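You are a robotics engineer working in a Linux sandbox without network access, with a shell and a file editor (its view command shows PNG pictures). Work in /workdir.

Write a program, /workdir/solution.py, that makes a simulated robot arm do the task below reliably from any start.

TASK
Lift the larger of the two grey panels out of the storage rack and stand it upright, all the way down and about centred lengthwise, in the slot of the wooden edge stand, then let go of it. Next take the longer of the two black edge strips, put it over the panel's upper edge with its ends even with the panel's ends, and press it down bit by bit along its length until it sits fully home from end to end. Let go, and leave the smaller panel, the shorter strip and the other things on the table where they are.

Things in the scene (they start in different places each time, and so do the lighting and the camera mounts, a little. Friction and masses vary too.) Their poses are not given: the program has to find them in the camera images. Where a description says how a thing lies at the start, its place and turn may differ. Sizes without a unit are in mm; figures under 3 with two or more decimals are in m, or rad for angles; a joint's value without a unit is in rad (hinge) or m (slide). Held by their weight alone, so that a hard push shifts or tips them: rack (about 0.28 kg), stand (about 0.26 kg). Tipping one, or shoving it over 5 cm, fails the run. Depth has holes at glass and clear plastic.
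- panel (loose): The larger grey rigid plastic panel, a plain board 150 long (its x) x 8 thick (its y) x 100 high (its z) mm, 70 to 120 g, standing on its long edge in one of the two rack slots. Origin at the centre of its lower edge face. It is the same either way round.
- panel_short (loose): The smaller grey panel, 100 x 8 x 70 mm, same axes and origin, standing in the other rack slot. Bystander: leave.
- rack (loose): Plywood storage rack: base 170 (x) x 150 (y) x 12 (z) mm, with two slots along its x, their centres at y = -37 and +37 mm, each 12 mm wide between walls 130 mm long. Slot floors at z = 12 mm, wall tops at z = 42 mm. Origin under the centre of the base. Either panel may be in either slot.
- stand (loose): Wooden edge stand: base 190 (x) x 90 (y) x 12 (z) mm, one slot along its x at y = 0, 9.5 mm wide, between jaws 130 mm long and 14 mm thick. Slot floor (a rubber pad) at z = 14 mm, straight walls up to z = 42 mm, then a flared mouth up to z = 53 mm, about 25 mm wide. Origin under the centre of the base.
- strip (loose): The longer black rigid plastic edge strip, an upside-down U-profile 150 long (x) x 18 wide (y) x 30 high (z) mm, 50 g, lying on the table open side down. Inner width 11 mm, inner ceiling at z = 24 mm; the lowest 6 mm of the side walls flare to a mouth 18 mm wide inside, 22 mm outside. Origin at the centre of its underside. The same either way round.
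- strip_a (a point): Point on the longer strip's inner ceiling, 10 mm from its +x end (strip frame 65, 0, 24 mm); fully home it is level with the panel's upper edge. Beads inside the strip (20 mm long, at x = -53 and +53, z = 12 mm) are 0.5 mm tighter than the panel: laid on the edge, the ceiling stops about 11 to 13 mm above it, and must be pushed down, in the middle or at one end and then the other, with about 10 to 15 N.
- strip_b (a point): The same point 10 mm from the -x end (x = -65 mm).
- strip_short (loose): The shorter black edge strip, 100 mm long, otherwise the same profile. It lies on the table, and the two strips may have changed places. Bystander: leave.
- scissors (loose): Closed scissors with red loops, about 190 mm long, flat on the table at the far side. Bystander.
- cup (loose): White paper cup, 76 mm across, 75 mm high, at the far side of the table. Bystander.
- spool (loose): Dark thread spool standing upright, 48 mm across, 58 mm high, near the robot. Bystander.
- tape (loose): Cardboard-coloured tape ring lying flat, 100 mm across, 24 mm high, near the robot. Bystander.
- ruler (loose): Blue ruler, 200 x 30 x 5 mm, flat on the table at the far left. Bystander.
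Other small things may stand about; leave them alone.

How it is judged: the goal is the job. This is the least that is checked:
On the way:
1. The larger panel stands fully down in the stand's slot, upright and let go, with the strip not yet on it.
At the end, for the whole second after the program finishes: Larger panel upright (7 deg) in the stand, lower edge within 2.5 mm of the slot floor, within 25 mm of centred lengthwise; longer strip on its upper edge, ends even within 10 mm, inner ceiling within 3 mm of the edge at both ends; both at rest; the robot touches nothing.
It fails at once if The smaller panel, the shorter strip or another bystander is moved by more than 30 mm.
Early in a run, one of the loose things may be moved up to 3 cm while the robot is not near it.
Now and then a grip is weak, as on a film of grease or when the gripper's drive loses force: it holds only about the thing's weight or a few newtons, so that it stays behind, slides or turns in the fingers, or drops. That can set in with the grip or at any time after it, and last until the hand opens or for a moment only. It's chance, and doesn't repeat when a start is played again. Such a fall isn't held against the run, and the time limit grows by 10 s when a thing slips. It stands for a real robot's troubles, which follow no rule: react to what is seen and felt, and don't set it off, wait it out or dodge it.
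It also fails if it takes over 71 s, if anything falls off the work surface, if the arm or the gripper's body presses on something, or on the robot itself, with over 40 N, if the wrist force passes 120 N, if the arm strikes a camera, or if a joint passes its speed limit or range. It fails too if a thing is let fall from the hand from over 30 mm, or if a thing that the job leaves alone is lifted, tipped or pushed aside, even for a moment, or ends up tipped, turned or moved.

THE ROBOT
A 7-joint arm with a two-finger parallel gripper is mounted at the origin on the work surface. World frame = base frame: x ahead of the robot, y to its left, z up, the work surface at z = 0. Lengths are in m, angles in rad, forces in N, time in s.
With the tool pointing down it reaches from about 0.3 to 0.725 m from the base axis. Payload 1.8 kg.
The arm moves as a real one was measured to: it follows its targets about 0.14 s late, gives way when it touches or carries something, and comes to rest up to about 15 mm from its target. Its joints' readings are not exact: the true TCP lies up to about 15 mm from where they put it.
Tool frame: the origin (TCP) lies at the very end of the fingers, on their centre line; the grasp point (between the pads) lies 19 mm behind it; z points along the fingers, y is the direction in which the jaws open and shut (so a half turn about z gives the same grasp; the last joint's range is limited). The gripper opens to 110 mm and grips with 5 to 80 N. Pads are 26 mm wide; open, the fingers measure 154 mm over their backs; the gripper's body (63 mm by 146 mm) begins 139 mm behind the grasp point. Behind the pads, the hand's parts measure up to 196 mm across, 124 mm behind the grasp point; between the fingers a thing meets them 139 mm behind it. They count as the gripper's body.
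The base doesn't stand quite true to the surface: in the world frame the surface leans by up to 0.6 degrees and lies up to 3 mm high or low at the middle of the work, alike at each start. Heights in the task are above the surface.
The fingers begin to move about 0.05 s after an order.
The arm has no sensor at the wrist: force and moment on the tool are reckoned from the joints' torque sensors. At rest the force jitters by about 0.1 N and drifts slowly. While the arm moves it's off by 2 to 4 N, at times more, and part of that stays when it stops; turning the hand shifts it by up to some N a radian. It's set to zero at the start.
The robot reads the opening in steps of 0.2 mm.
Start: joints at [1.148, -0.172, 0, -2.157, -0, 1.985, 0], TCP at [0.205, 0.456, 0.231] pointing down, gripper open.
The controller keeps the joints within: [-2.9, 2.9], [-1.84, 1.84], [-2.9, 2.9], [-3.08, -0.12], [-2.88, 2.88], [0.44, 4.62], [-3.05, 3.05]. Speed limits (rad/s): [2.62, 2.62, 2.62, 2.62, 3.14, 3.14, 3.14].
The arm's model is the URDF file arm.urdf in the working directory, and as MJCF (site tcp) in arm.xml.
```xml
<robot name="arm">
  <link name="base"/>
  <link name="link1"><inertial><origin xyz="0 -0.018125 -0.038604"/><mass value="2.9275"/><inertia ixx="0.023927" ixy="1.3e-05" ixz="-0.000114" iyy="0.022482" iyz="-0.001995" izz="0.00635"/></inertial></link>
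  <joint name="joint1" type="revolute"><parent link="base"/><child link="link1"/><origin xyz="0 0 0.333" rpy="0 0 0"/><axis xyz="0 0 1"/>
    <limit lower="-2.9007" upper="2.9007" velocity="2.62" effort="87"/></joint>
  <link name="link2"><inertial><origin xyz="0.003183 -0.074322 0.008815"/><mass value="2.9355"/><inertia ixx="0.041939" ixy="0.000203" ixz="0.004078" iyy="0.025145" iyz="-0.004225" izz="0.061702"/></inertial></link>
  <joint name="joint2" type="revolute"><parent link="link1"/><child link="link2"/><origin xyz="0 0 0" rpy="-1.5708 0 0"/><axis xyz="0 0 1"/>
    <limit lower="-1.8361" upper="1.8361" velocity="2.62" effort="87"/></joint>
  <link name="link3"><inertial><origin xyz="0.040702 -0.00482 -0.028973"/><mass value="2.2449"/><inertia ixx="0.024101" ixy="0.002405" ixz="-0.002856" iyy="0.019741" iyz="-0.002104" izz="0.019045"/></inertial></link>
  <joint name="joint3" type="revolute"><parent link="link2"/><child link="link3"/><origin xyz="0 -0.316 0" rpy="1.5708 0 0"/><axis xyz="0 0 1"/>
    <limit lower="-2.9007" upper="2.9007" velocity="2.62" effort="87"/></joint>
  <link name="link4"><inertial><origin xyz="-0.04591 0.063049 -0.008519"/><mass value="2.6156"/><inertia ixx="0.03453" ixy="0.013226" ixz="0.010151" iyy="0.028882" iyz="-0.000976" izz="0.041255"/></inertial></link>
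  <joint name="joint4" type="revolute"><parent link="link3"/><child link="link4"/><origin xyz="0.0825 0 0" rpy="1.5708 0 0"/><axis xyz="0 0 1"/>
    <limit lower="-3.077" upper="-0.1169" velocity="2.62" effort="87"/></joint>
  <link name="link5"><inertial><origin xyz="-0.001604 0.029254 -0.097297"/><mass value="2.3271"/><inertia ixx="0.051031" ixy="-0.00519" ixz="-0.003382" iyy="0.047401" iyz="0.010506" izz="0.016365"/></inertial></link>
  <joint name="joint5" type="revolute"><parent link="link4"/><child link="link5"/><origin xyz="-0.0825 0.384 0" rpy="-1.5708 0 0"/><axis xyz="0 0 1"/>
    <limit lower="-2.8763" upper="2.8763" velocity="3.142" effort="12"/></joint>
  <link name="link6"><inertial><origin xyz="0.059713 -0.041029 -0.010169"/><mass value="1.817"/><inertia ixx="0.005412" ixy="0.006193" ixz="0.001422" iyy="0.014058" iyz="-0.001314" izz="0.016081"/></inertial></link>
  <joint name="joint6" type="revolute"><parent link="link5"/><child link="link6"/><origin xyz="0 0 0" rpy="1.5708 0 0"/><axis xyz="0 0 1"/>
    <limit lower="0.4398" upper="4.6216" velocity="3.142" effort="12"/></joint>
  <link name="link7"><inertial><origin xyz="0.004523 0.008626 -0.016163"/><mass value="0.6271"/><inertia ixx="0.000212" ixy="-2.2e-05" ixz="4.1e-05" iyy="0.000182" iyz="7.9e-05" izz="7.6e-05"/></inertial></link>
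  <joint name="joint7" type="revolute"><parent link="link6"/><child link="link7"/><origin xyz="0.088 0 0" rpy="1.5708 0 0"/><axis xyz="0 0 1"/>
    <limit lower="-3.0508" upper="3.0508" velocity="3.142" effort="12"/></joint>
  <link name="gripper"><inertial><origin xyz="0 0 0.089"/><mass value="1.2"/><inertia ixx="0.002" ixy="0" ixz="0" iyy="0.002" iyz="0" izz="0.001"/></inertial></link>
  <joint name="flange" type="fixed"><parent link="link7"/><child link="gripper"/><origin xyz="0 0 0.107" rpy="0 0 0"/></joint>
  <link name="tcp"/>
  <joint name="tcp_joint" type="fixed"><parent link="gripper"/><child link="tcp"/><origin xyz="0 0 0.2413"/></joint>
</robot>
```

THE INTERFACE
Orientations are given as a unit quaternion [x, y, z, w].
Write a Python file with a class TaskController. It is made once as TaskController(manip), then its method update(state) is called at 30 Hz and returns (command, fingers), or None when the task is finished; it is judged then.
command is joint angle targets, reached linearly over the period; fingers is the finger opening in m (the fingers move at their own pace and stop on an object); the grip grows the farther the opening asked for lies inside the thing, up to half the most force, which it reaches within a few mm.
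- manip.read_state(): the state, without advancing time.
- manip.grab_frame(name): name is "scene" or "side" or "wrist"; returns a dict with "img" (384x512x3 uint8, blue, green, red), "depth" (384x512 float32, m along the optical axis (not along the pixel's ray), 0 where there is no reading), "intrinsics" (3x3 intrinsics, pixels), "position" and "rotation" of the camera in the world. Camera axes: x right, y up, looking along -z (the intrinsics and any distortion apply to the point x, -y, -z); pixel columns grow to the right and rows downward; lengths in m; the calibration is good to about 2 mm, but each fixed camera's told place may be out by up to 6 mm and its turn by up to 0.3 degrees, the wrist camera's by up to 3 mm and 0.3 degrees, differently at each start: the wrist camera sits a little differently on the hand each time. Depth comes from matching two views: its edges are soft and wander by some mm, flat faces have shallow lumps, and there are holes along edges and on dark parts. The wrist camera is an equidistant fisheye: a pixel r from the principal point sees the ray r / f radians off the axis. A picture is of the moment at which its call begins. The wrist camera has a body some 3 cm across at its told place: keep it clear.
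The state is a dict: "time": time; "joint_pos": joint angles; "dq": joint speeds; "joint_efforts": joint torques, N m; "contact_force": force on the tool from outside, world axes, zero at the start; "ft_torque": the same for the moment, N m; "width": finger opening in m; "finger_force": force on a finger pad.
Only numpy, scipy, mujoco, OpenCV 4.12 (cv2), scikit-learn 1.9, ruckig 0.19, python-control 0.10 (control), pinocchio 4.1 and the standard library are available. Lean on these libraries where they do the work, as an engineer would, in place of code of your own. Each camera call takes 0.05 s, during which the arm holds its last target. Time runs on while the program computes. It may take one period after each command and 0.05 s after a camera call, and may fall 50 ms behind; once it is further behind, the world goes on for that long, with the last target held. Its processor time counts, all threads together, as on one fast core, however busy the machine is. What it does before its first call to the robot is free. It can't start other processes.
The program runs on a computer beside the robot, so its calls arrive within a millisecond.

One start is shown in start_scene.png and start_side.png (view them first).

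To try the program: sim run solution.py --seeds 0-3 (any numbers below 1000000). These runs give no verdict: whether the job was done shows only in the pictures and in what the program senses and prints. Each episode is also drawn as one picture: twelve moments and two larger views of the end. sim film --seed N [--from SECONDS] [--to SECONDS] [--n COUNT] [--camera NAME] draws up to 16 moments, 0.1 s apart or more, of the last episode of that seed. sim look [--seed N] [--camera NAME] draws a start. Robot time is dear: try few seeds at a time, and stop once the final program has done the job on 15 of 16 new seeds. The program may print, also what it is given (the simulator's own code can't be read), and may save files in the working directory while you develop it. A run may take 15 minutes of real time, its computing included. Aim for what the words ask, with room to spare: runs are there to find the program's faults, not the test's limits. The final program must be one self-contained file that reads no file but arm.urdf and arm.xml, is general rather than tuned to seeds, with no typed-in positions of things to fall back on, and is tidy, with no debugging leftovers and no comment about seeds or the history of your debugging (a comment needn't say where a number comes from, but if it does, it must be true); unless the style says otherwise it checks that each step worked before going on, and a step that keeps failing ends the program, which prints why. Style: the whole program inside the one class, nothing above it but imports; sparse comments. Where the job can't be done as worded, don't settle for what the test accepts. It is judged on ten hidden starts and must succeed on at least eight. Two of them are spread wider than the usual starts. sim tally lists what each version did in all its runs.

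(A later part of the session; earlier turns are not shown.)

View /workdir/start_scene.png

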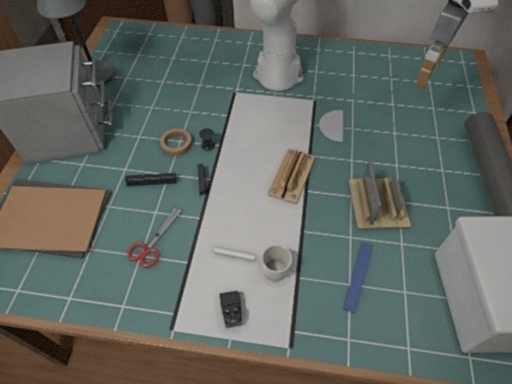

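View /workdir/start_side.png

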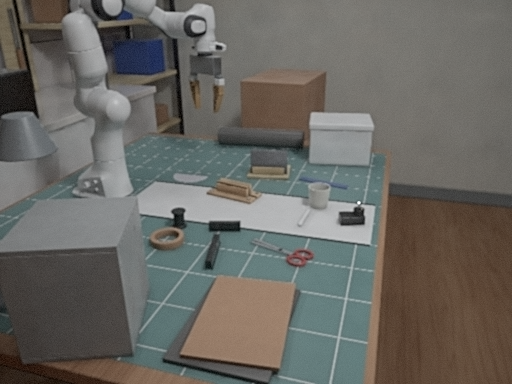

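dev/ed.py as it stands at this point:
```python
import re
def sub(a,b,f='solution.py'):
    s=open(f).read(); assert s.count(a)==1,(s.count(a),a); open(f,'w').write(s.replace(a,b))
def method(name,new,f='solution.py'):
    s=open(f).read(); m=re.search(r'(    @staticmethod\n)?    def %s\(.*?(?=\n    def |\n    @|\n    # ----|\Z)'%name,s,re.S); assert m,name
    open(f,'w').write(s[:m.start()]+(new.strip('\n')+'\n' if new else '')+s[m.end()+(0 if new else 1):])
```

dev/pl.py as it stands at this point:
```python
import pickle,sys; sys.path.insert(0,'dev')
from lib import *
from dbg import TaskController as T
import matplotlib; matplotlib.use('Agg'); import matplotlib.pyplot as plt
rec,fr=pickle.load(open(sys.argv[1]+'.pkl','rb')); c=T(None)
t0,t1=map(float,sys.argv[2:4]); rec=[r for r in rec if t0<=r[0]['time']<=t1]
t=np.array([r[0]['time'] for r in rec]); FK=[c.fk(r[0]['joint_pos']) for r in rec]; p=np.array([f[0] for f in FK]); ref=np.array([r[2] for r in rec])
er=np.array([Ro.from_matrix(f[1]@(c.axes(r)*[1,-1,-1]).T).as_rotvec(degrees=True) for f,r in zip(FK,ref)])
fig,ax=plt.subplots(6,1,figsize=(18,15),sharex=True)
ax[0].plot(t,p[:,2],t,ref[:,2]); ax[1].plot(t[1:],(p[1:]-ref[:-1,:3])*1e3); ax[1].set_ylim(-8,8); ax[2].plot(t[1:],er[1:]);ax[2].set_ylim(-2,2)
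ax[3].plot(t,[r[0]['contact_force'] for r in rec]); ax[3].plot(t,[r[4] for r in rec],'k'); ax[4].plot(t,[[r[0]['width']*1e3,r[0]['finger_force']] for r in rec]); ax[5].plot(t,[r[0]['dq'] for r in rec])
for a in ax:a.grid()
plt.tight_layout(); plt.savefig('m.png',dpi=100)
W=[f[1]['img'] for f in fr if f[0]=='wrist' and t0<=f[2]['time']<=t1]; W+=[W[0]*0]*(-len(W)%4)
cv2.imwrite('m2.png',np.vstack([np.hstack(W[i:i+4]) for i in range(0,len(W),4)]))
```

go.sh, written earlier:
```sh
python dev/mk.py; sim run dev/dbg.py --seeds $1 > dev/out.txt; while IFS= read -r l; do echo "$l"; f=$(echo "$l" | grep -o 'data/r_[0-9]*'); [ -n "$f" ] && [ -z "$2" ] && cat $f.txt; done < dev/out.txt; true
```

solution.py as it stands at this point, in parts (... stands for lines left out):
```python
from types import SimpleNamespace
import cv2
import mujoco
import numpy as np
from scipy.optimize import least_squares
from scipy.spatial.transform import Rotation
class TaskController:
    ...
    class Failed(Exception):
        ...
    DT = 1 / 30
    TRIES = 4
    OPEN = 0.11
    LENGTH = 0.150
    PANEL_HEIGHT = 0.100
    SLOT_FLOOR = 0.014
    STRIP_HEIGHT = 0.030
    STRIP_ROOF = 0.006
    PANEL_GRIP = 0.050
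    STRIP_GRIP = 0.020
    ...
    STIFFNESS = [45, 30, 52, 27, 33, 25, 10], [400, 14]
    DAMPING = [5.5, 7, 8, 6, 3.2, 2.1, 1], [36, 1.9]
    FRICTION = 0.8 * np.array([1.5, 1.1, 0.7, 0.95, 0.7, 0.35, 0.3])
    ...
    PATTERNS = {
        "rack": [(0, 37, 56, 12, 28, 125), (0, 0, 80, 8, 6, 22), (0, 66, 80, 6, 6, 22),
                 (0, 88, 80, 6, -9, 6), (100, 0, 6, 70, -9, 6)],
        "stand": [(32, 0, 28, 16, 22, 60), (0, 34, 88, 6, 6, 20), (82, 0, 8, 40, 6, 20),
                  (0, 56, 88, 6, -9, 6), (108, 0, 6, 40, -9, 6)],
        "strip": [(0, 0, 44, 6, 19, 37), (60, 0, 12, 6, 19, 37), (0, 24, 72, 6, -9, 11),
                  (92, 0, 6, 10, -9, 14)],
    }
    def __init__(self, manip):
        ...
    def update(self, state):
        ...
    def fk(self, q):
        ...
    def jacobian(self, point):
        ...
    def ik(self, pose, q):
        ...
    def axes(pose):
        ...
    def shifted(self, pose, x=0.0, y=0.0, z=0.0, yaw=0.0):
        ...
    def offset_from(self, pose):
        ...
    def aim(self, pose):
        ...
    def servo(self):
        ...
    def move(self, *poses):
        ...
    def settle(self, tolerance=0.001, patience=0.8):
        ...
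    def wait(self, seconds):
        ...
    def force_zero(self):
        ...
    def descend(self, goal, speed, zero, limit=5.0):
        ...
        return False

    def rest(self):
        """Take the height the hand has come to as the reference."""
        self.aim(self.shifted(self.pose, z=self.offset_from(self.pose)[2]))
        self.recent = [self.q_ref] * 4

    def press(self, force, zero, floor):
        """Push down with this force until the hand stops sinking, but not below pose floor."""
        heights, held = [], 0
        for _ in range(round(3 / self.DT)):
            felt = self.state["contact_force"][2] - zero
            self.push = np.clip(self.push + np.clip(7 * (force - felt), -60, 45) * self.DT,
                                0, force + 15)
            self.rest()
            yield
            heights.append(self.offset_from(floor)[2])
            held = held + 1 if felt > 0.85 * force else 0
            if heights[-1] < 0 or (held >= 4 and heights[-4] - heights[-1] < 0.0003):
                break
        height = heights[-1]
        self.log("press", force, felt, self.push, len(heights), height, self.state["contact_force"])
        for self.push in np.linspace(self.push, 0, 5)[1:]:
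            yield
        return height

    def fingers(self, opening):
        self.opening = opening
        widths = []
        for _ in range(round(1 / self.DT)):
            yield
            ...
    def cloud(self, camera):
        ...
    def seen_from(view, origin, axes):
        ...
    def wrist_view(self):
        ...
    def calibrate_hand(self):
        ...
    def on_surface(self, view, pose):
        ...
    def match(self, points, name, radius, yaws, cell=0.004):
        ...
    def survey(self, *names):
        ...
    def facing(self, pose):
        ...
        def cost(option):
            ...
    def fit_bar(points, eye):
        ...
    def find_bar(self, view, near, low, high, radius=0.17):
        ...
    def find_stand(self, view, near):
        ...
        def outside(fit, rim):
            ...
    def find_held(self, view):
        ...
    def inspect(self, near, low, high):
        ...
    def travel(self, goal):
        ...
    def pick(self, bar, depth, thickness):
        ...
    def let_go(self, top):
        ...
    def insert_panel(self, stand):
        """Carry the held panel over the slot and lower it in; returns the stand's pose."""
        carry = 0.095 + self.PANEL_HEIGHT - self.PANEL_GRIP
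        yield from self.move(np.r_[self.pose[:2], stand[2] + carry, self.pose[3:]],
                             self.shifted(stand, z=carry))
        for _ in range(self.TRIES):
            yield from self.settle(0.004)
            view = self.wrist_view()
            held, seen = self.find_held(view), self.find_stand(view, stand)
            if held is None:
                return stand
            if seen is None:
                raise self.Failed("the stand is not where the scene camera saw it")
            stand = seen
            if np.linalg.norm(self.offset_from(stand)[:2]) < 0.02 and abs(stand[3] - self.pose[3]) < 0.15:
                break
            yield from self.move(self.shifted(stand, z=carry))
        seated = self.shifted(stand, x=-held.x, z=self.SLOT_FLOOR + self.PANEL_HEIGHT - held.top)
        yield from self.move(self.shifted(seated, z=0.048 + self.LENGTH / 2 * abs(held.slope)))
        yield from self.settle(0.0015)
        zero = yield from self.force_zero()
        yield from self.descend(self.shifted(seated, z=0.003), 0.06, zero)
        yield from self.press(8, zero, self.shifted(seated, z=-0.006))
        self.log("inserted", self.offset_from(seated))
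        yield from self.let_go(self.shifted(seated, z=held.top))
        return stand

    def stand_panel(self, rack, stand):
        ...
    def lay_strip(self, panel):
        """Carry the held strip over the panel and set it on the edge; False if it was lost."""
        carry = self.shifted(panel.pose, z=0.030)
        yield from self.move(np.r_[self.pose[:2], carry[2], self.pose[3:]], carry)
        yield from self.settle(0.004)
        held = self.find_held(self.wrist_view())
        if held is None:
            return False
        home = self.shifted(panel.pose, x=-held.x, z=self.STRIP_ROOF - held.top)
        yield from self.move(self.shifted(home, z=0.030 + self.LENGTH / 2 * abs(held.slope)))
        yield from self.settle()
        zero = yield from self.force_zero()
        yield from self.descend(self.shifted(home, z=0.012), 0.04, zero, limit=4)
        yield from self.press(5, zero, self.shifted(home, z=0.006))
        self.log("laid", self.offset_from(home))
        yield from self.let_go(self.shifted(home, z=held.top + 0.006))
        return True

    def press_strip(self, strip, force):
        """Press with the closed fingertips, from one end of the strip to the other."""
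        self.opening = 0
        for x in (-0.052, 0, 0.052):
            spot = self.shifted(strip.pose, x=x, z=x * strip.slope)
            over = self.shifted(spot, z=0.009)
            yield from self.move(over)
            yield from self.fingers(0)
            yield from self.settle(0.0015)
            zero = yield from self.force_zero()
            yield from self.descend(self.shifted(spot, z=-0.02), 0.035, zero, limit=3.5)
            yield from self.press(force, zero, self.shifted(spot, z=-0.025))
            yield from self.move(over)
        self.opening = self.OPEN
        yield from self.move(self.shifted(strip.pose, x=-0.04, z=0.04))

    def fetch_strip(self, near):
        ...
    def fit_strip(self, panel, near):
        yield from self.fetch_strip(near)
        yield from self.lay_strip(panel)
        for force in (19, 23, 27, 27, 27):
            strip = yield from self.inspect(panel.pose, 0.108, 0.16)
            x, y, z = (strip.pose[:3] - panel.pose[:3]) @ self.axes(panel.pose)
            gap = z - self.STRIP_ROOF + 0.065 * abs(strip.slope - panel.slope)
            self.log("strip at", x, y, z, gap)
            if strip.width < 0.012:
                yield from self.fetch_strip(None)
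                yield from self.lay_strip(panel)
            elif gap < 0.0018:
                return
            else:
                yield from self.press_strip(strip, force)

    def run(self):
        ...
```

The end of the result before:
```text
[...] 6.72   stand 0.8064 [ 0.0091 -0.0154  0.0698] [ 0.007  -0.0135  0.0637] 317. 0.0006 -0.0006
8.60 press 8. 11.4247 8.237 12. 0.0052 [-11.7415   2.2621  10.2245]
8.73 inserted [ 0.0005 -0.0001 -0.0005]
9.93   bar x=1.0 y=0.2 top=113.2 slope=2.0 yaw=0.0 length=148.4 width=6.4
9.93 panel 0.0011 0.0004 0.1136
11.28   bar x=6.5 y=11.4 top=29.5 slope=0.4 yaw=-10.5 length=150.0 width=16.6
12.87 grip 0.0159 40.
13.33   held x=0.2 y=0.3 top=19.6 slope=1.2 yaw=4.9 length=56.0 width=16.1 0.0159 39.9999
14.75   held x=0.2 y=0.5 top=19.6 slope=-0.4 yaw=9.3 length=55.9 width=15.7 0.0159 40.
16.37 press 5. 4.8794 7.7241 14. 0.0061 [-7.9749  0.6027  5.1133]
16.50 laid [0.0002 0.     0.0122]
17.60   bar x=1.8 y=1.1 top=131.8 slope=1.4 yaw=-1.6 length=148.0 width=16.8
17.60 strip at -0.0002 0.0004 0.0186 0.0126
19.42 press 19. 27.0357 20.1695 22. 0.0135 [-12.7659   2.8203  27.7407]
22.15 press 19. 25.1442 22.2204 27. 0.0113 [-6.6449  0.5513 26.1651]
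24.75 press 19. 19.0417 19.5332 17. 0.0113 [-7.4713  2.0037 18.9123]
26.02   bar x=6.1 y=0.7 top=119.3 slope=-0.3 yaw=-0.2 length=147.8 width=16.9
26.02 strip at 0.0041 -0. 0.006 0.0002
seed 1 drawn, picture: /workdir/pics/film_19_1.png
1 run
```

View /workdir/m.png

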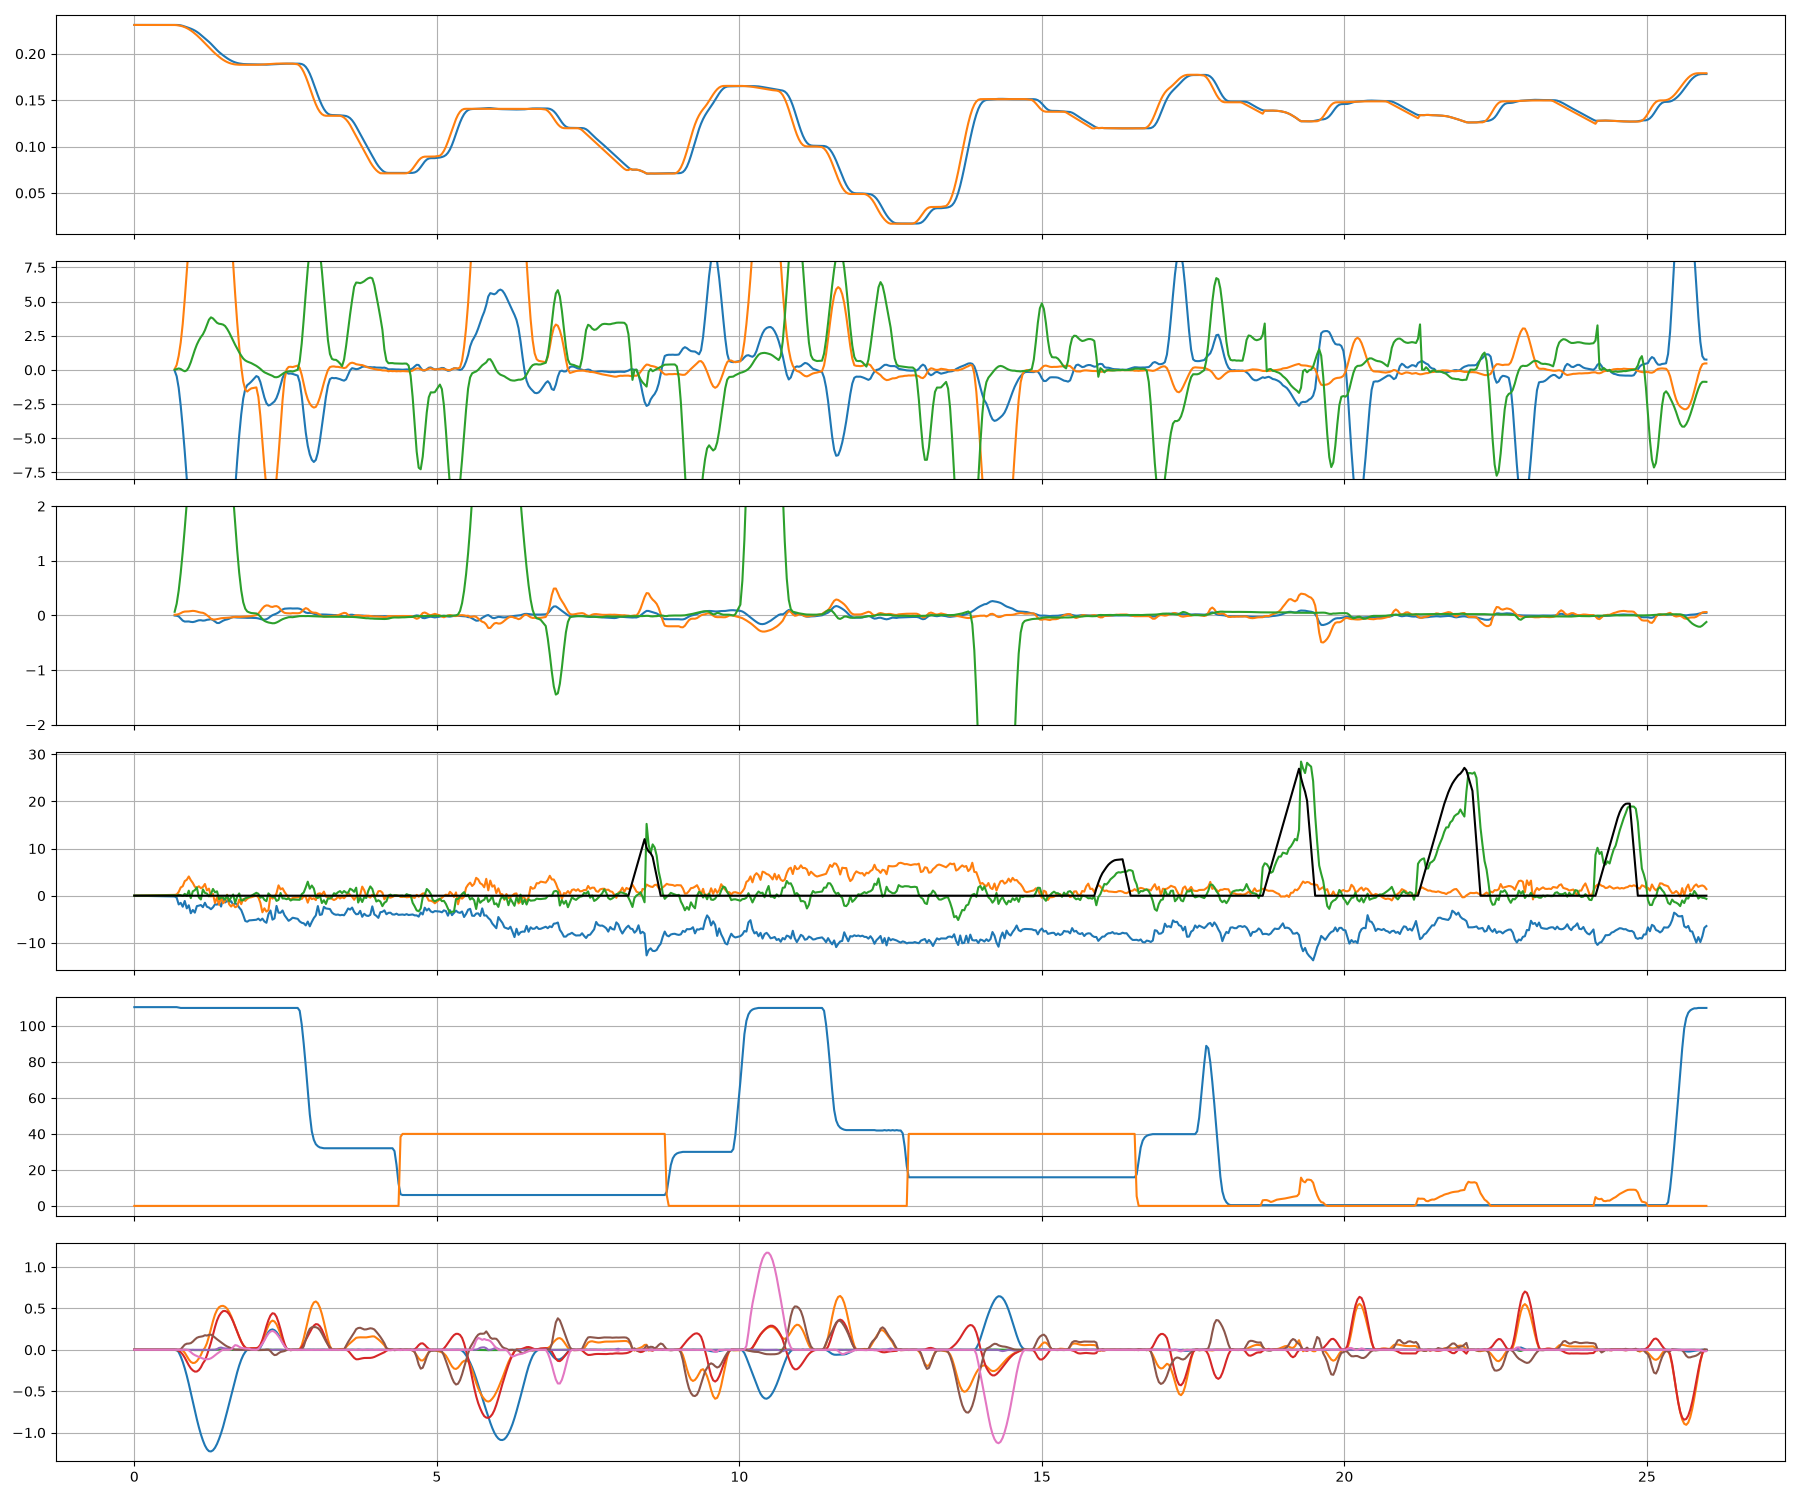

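```bash
cd /workdir; cat > dev/e2.py <<'E'
from ed import *
method('press','''
    def press(self, force, zero, floor):
        """Sink slowly to pose floor, or until the hand has pushed with this force for a moment."""
        held = 0
        for _ in range(round(3 / self.DT)):
            felt = self.state["contact_force"][2] - zero
            self.push += 0.3 * (0.8 * np.clip(felt, 0, force) - self.push)
            left = (self.pose - floor)[2]
            if felt < force and left > 0:
                self.aim(self.shifted(self.pose, z=-0.022 * self.DT))
            held = held + 1 if felt > 0.9 * force or left <= 0 else 0
            if held >= 4:
                break
            yield
        self.log("press", force, felt, self.push, _, self.offset_from(floor), self.state["contact_force"])
        self.rest()
        for self.push in np.linspace(self.push, 0, 4)[1:]:
            yield
''')
sub("self.press(8, zero, self.shifted(seated, z=-0.006))","self.press(7, zero, self.shifted(seated, z=-0.008))")
sub("self.descend(self.shifted(seated, z=0.003), 0.06, zero)","self.descend(self.shifted(seated, z=0.004), 0.06, zero)")
sub('''        yield from self.descend(self.shifted(home, z=0.012), 0.04, zero, limit=4)
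        yield from self.press(5, zero, self.shifted(home, z=0.006))''','''        yield from self.descend(self.shifted(home, z=0.015), 0.04, zero, limit=4)
        yield from self.press(4.5, zero, self.shifted(home, z=0.006))''')
method('press_strip','''
    def press_strip(self, strip, panel, force):
        """With closed fingertips, start the strip in the middle, then press it home end to end."""
        self.opening = 0
        gap = (strip.pose - panel.pose)[2] - self.STRIP_ROOF
        strokes = [(0, gap / 2)] if gap > 0.008 else []
        for x, depth in strokes + [(x, gap + 0.012) for x in (-0.052, 0, 0.052)]:
            spot = self.shifted(strip.pose, x=x)
            over = self.shifted(spot, z=0.007 + 0.065 * abs(strip.slope))
            yield from self.move(over)
            yield from self.fingers(0)
            yield from self.settle(0.0015)
            zero = yield from self.force_zero()
            floor = self.shifted(spot, z=-depth)
            yield from self.press(force, zero, floor)
            yield from self.move(over)
        self.opening = self.OPEN
        yield from self.move(self.shifted(strip.pose, x=-0.04, z=0.04))
''')
sub("self.press_strip(strip, force)","self.press_strip(strip, panel, force)")
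sub("(19, 23, 27, 27, 27)","(21, 25, 29, 29, 29)")
E
python dev/e2.py; time bash dev/go.sh 2-5; python dev/pl.py $(grep -o 'data/r_[0-9]*' dev/out.txt|head -1) 0 70
```

View /workdir/m.png

```text
seed 2: ran (29.78 s, 0.43 s of it while the program computed)
  peaks (forces smoothed over 0.04 s; joint_speed as a share of its limit): {'wrist_N': 28.78, 'joint_speed': 0.66}
  printed:
    done
    data/r_230165
0.00 hand [0.     0.0008 0.    ]
0.00 rack 0.9237 0.5706 0.3598 -0.3142
0.00 stand 0.9062 0.4951 0.0152 0.3142
0.00 strip 0.9398 0.5433 -0.2866 0.8378
2.10   bar x=4.6 y=41.3 top=110.9 slope=-0.4 yaw=-31.2 length=148.1 width=7.4
2.78   bar x=1.7 y=3.1 top=111.0 slope=-1.3 yaw=5.9 length=149.0 width=6.7
2.78 panel 0.2061 0.3356 0.1196
4.67 grip 0.006 39.9999
5.13   held x=0.7 y=0.2 top=49.6 slope=-6.5 yaw=-0.3 length=56.3 width=7.4 0.006 39.9999
6.82   held x=0.7 y=0.4 top=49.5 slope=-3.0 yaw=5.4 length=56.3 width=7.3 0.006 39.9999
6.82   stand 0.7919 [ 0.012 -0.004  0.   ] [ 0.0118 -0.0055  0.0108] 324. 0.0006 -0.0004
8.80 press 7. 13.8436 4.9823 16. [-0.      0.      0.0059] [-4.6096 -3.6843 13.5733]
8.90 inserted [ 0.0001 -0.     -0.0019]
10.10   bar x=-1.1 y=-0.6 top=112.6 slope=-0.0 yaw=-2.3 length=148.3 width=7.0
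10.10 panel -0.001 -0.0005 0.1131
11.58   bar x=34.6 y=-0.4 top=29.3 slope=-1.4 yaw=10.5 length=149.7 width=16.8
12.20   bar x=1.3 y=-0.1 top=29.3 slope=-3.8 yaw=1.0 length=150.5 width=17.1
13.78 grip 0.0159 39.9999
14.25   held x=0.3 y=0.2 top=19.4 slope=-1.7 yaw=-6.1 length=56.1 width=16.8 0.0159 40.
15.73   held x=0.3 y=0.4 top=19.4 slope=-0.5 yaw=3.3 length=56.1 width=16.4 0.0159 39.9999
17.22 press 4.5 8.644 3.0985 11. [0.0002 0.     0.0054] [-3.6682 -2.0526  8.0719]
17.32 laid [ 0.0003 -0.      0.0115]
18.42   bar x=3.3 y=-0.2 top=130.8 slope=-0.4 yaw=1.6 length=148.8 width=16.1
18.42 strip at 0.001 0.0004 0.0182 0.0123
19.93 press 21. 14.5907 10.7754 21. [ 0.0004 -0.0004  0.002 ] [-1.0231 -1.666  14.3909]
22.23 press 21. 27.2036 15.6721 33. [-0.0012  0.0001  0.0121] [-6.8883 -2.9113 26.8641]
24.67 press 21. 29.2902 15.6032 36. [ 0.001  -0.0003  0.0105] [-4.576  -3.0348 29.4773]
27.20 press 21. 25.8553 14.9972 38. [ 0.     -0.0001  0.01  ] [-5.2716 -3.535  25.4306]
28.43   bar x=6.1 y=-0.9 top=118.6 slope=0.0 yaw=5.3 length=146.9 width=16.7
28.43 strip at 0.0038 -0.0003 0.006 0.
seed 3: ran (29.26 s, 0.46 s of it while the program computed)
  peaks (forces smoothed over 0.04 s; joint_speed as a share of its limit): {'wrist_N': 28.97, 'joint_speed': 0.87}
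  printed:
    done
    data/r_230165
0.00 hand [0.     0.0008 0.    ]
0.00 rack 0.9237 0.5706 0.3598 -0.3142
0.00 stand 0.9062 0.4951 0.0152 0.3142
0.00 strip 0.9398 0.5433 -0.2866 0.8378
2.10   bar x=4.6 y=41.3 top=110.9 slope=-0.4 yaw=-31.2 length=148.1 width=7.4
2.78   bar x=1.7 y=3.1 top=111.0 slope=-1.3 yaw=5.9 length=149.0 width=6.7
2.78 panel 0.2061 0.3356 0.1196
4.67 grip 0.006 39.9999
5.13   held x=0.7 y=0.2 top=49.6 slope=-6.5 yaw=-0.3 length=56.3 width=7.4 0.006 39.9999
6.82   held x=0.7 y=0.4 top=49.5 slope=-3.0 yaw=5.4 length=56.3 width=7.3 0.006 39.9999
6.82   stand 0.7919 [ 0.012 -0.004  0.   ] [ 0.0118 -0.0055  0.0108] 324. 0.0006 -0.0004
8.80 press 7. 13.8436 4.9823 16. [-0.      0.      0.0059] [-4.6096 -3.6843 13.5733]
8.90 inserted [ 0.0001 -0.     -0.0019]
10.10   bar x=-1.1 y=-0.6 top=112.6 slope=-0.0 yaw=-2.3 length=148.3 width=7.0
10.10 panel -0.001 -0.0005 0.1131
11.58   bar x=34.6 y=-0.4 top=29.3 slope=-1.4 yaw=10.5 length=149.7 width=16.8
12.20   bar x=1.3 y=-0.1 top=29.3 slope=-3.8 yaw=1.0 length=150.5 width=17.1
13.78 grip 0.0159 39.9999
14.25   held x=0.3 y=0.2 top=19.4 slope=-1.7 yaw=-6.1 length=56.1 width=16.8 0.0159 40.
15.73   held x=0.3 y=0.4 top=19.4 slope=-0.5 yaw=3.3 length=56.1 width=16.4 0.0159 39.9999
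17.22 press 4.5 8.644 3.0985 11. [0.0002 0.     0.0054] [-3.6682 -2.0526  8.0719]
17.32 laid [ 0.0003 -0.      0.0115]
18.42   bar x=3.3 y=-0.2 top=130.8 slope=-0.4 yaw=1.6 length=148.8 width=16.1
18.42 strip at 0.001 0.0004 0.0182 0.0123
19.93 press 21. 14.5907 10.7754 21. [ 0.0004 -0.0004  0.002 ] [-1.0231 -1.666  14.3909]
22.23 press 21. 27.2036 15.6721 33. [-0.0012  0.0001  0.0121] [-6.8883 -2.9113 26.8641]
24.67 press 21. 29.2902 15.6032 36. [ 0.001  -0.0003  0.0105] [-4.576  -3.0348 29.4773]
27.20 press 21. 25.8553 14.9972 38. [ 0.     -0.0001  0.01  ] [-5.2716 -3.535  25.4306]
28.43   bar x=6.1 y=-0.9 top=118.6 slope=0.0 yaw=5.3 length=146.9 width=16.7
28.43 strip at 0.0038 -0.0003 0.006 0.
seed 4: ran (30.06 s, 0.51 s of it while the program computed)
  peaks (forces smoothed over 0.04 s; joint_speed as a share of its limit): {'wrist_N': 27.71, 'joint_speed': 0.43}
  printed:
    done
    data/r_230151
0.00 hand [0.     0.0004 0.    ]
0.00 rack 0.8887 0.4875 0.3486 0.1047
0.00 stand 0.9199 0.6039 -0.1597 -0.1047
0.00 strip 0.9067 0.5028 -0.3593 -1.3614
1.77   bar x=19.8 y=43.9 top=111.1 slope=-2.2 yaw=-25.9 length=148.9 width=7.6
2.49   bar x=1.4 y=2.6 top=111.1 slope=1.1 yaw=-3.6 length=149.5 width=6.5
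2.49 panel -0.1606 0.5398 0.1134
4.41 grip 0.006 40.0033
4.88   held x=0.7 y=0.6 top=49.3 slope=-0.4 yaw=5.9 length=56.3 width=7.3 0.006 40.0034
7.09   held x=0.7 y=0.7 top=49.3 slope=1.5 yaw=0.7 length=56.3 width=7.3 0.006 40.0033
7.09   stand 0.8332 [ 0.0158  0.0261 -0.1396] [ 0.0071  0.0221 -0.0262] 227. 0.0007 -0.0002
7.64   held x=0.7 y=0.7 top=49.5 slope=-2.0 yaw=8.7 length=56.3 width=7.2 0.006 40.0034
7.64   stand 0.8014 [0.004 0.    0.   ] [ 0.0004  0.0013 -0.0099] 307. 0.0006 -0.0005
9.59 press 7. 12.2176 4.9598 14. [-0.0002 -0.0001  0.0066] [-1.4643  6.6036 11.3006]
9.69 inserted [-0.0001 -0.0001 -0.0012]
10.89   bar x=0.1 y=0.8 top=112.8 slope=0.4 yaw=1.7 length=145.9 width=6.8
10.89 panel 0.0002 0.0009 0.1132
12.61   bar x=2.5 y=21.2 top=29.5 slope=-0.7 yaw=20.0 length=151.7 width=16.4
14.19 grip 0.0159 39.9822
14.66   held x=0.2 y=0.4 top=19.5 slope=-1.4 yaw=-0.2 length=56.0 width=15.9 0.0159 39.9819
16.44   held x=0.3 y=0.5 top=19.6 slope=-1.1 yaw=-2.7 length=56.1 width=15.7 0.0159 39.9818
17.79 press 4.5 5.8109 3.1208 11. [0.0001 0.     0.0056] [1.2662 6.9965 5.8243]
17.89 laid [ 0.0002 -0.      0.0116]
18.99   bar x=2.9 y=0.7 top=130.8 slope=1.1 yaw=3.5 length=147.2 width=15.4
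18.99 strip at 0.0008 -0. 0.018 0.0121
20.51 press 21. 14.7898 11.4635 21. [ 0.0005 -0.0002  0.0004] [ 3.9183  6.7255 14.9852]
22.77 press 21. 25.5496 15.0344 32. [-0.0009 -0.0001  0.0138] [-3.3328  7.0401 26.5689]
25.14 press 21. 26.5872 15.0499 34. [0.0001 0.     0.013 ] [-0.9093  7.0436 27.0134]
27.51 press 21. 26.164 15.1918 34. [0.0001 0.     0.0126] [-0.2262  7.1339 25.7966]
28.71   bar x=3.8 y=0.8 top=118.9 slope=0.9 yaw=-2.4 length=147.0 width=15.7
28.71 strip at 0.0017 0.0001 0.0061 0.0001
seed 5: ran (29.45 s, 0.47 s of it while the program computed)
  peaks (forces smoothed over 0.04 s; joint_speed as a share of its limit): {'wrist_N': 27.68, 'joint_speed': 0.66}
  printed:
    done
    data/r_230146
0.00 hand [0.     0.0011 0.    ]
0.00 rack 0.925 0.5555 0.3282 -0.5236
0.00 stand 0.9374 0.5839 -0.0716 0.1047
0.00 strip 0.9579 0.524 -0.3629 0.2094
2.37   bar x=10.3 y=-21.6 top=111.0 slope=-0.2 yaw=-6.5 length=148.1 width=7.4
3.02   bar x=2.0 y=1.6 top=111.1 slope=-0.6 yaw=-0.8 length=147.6 width=7.3
3.02 panel 0.0079 0.3751 0.1144
4.93 grip 0.006 40.0043
5.40   held x=0.2 y=0.2 top=49.8 slope=-4.3 yaw=-0.2 length=55.6 width=7.4 0.006 40.0043
7.05   held x=0.2 y=0.4 top=49.9 slope=-6.7 yaw=4.3 length=55.6 width=7.2 0.006 40.0043
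7.05   stand 0.838 [ 0.036 -0.012  0.   ] [ 0.0306 -0.0093 -0.0025] 350. 0.0006 -0.0004
7.63   held x=0.2 y=0.5 top=49.9 slope=-6.3 yaw=1.4 length=55.6 width=7.3 0.006 40.0043
7.63   stand 0.8013 [0.004 0.    0.   ] [ 0.0003 -0.0004 -0.0019] 309. 0.0006 -0.0003
9.58 press 7. 12.1862 4.9143 14. [-0.0002 -0.0001  0.0068] [ 1.2152 -1.7669 12.5716]
9.68 inserted [-0.0001 -0.0002 -0.001 ]
10.88   bar x=0.6 y=-0.1 top=112.9 slope=0.9 yaw=-2.6 length=147.8 width=7.0
10.88 panel 0.0007 -0. 0.1134
12.30   bar x=17.1 y=1.1 top=29.5 slope=-0.9 yaw=4.7 length=148.8 width=16.4
13.92 grip 0.0159 40.
14.38   held x=-0.4 y=0.3 top=19.5 slope=0.6 yaw=1.0 length=55.4 width=16.2 0.0159 40.0001
15.87   held x=0.2 y=0.3 top=19.6 slope=-1.7 yaw=0.5 length=55.9 width=15.9 0.0159 40.
17.18 press 4.5 7.4584 3.2352 10. [-0.0002 -0.      0.0057] [ 1.759  -2.0886  6.6784]
17.28 laid [-0.0002 -0.0001  0.0117]
18.38   bar x=3.0 y=0.4 top=131.1 slope=-0.5 yaw=-2.7 length=147.3 width=15.7
18.38 strip at 0.0006 0.0002 0.0181 0.0122
19.90 press 21. 25.4147 15.2661 21. [ 0.0002 -0.001   0.0043] [ 2.3367 -4.6198 27.2293]
22.07 press 21. 23.9506 15.4232 30. [-0.0011  0.0008  0.0139] [-1.3933  2.1401 24.6608]
24.43 press 21. 29.204 15.9519 34. [ 0.0009 -0.0002  0.0117] [ 1.6439 -1.4396 28.8875]
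26.90 press 21. 26.3269 14.9661 37. [ 0.0003 -0.0003  0.0112] [ 0.5191 -0.4593 26.9587]
28.10   bar x=6.2 y=-0.3 top=119.0 slope=-0.7 yaw=15.1 length=147.5 width=15.6
28.10 strip at 0.0039 -0.0004 0.0061 0.0002
seed 2 drawn, picture: /workdir/pics/film_23_2.png
seed 3 drawn, picture: /workdir/pics/film_23_3.png
seed 4 drawn, picture: /workdir/pics/film_23_4.png
seed 5 drawn, picture: /workdir/pics/film_23_5.png
4 run

real	0m52.573s
user	0m0.105s
sys	0m0.031s
```

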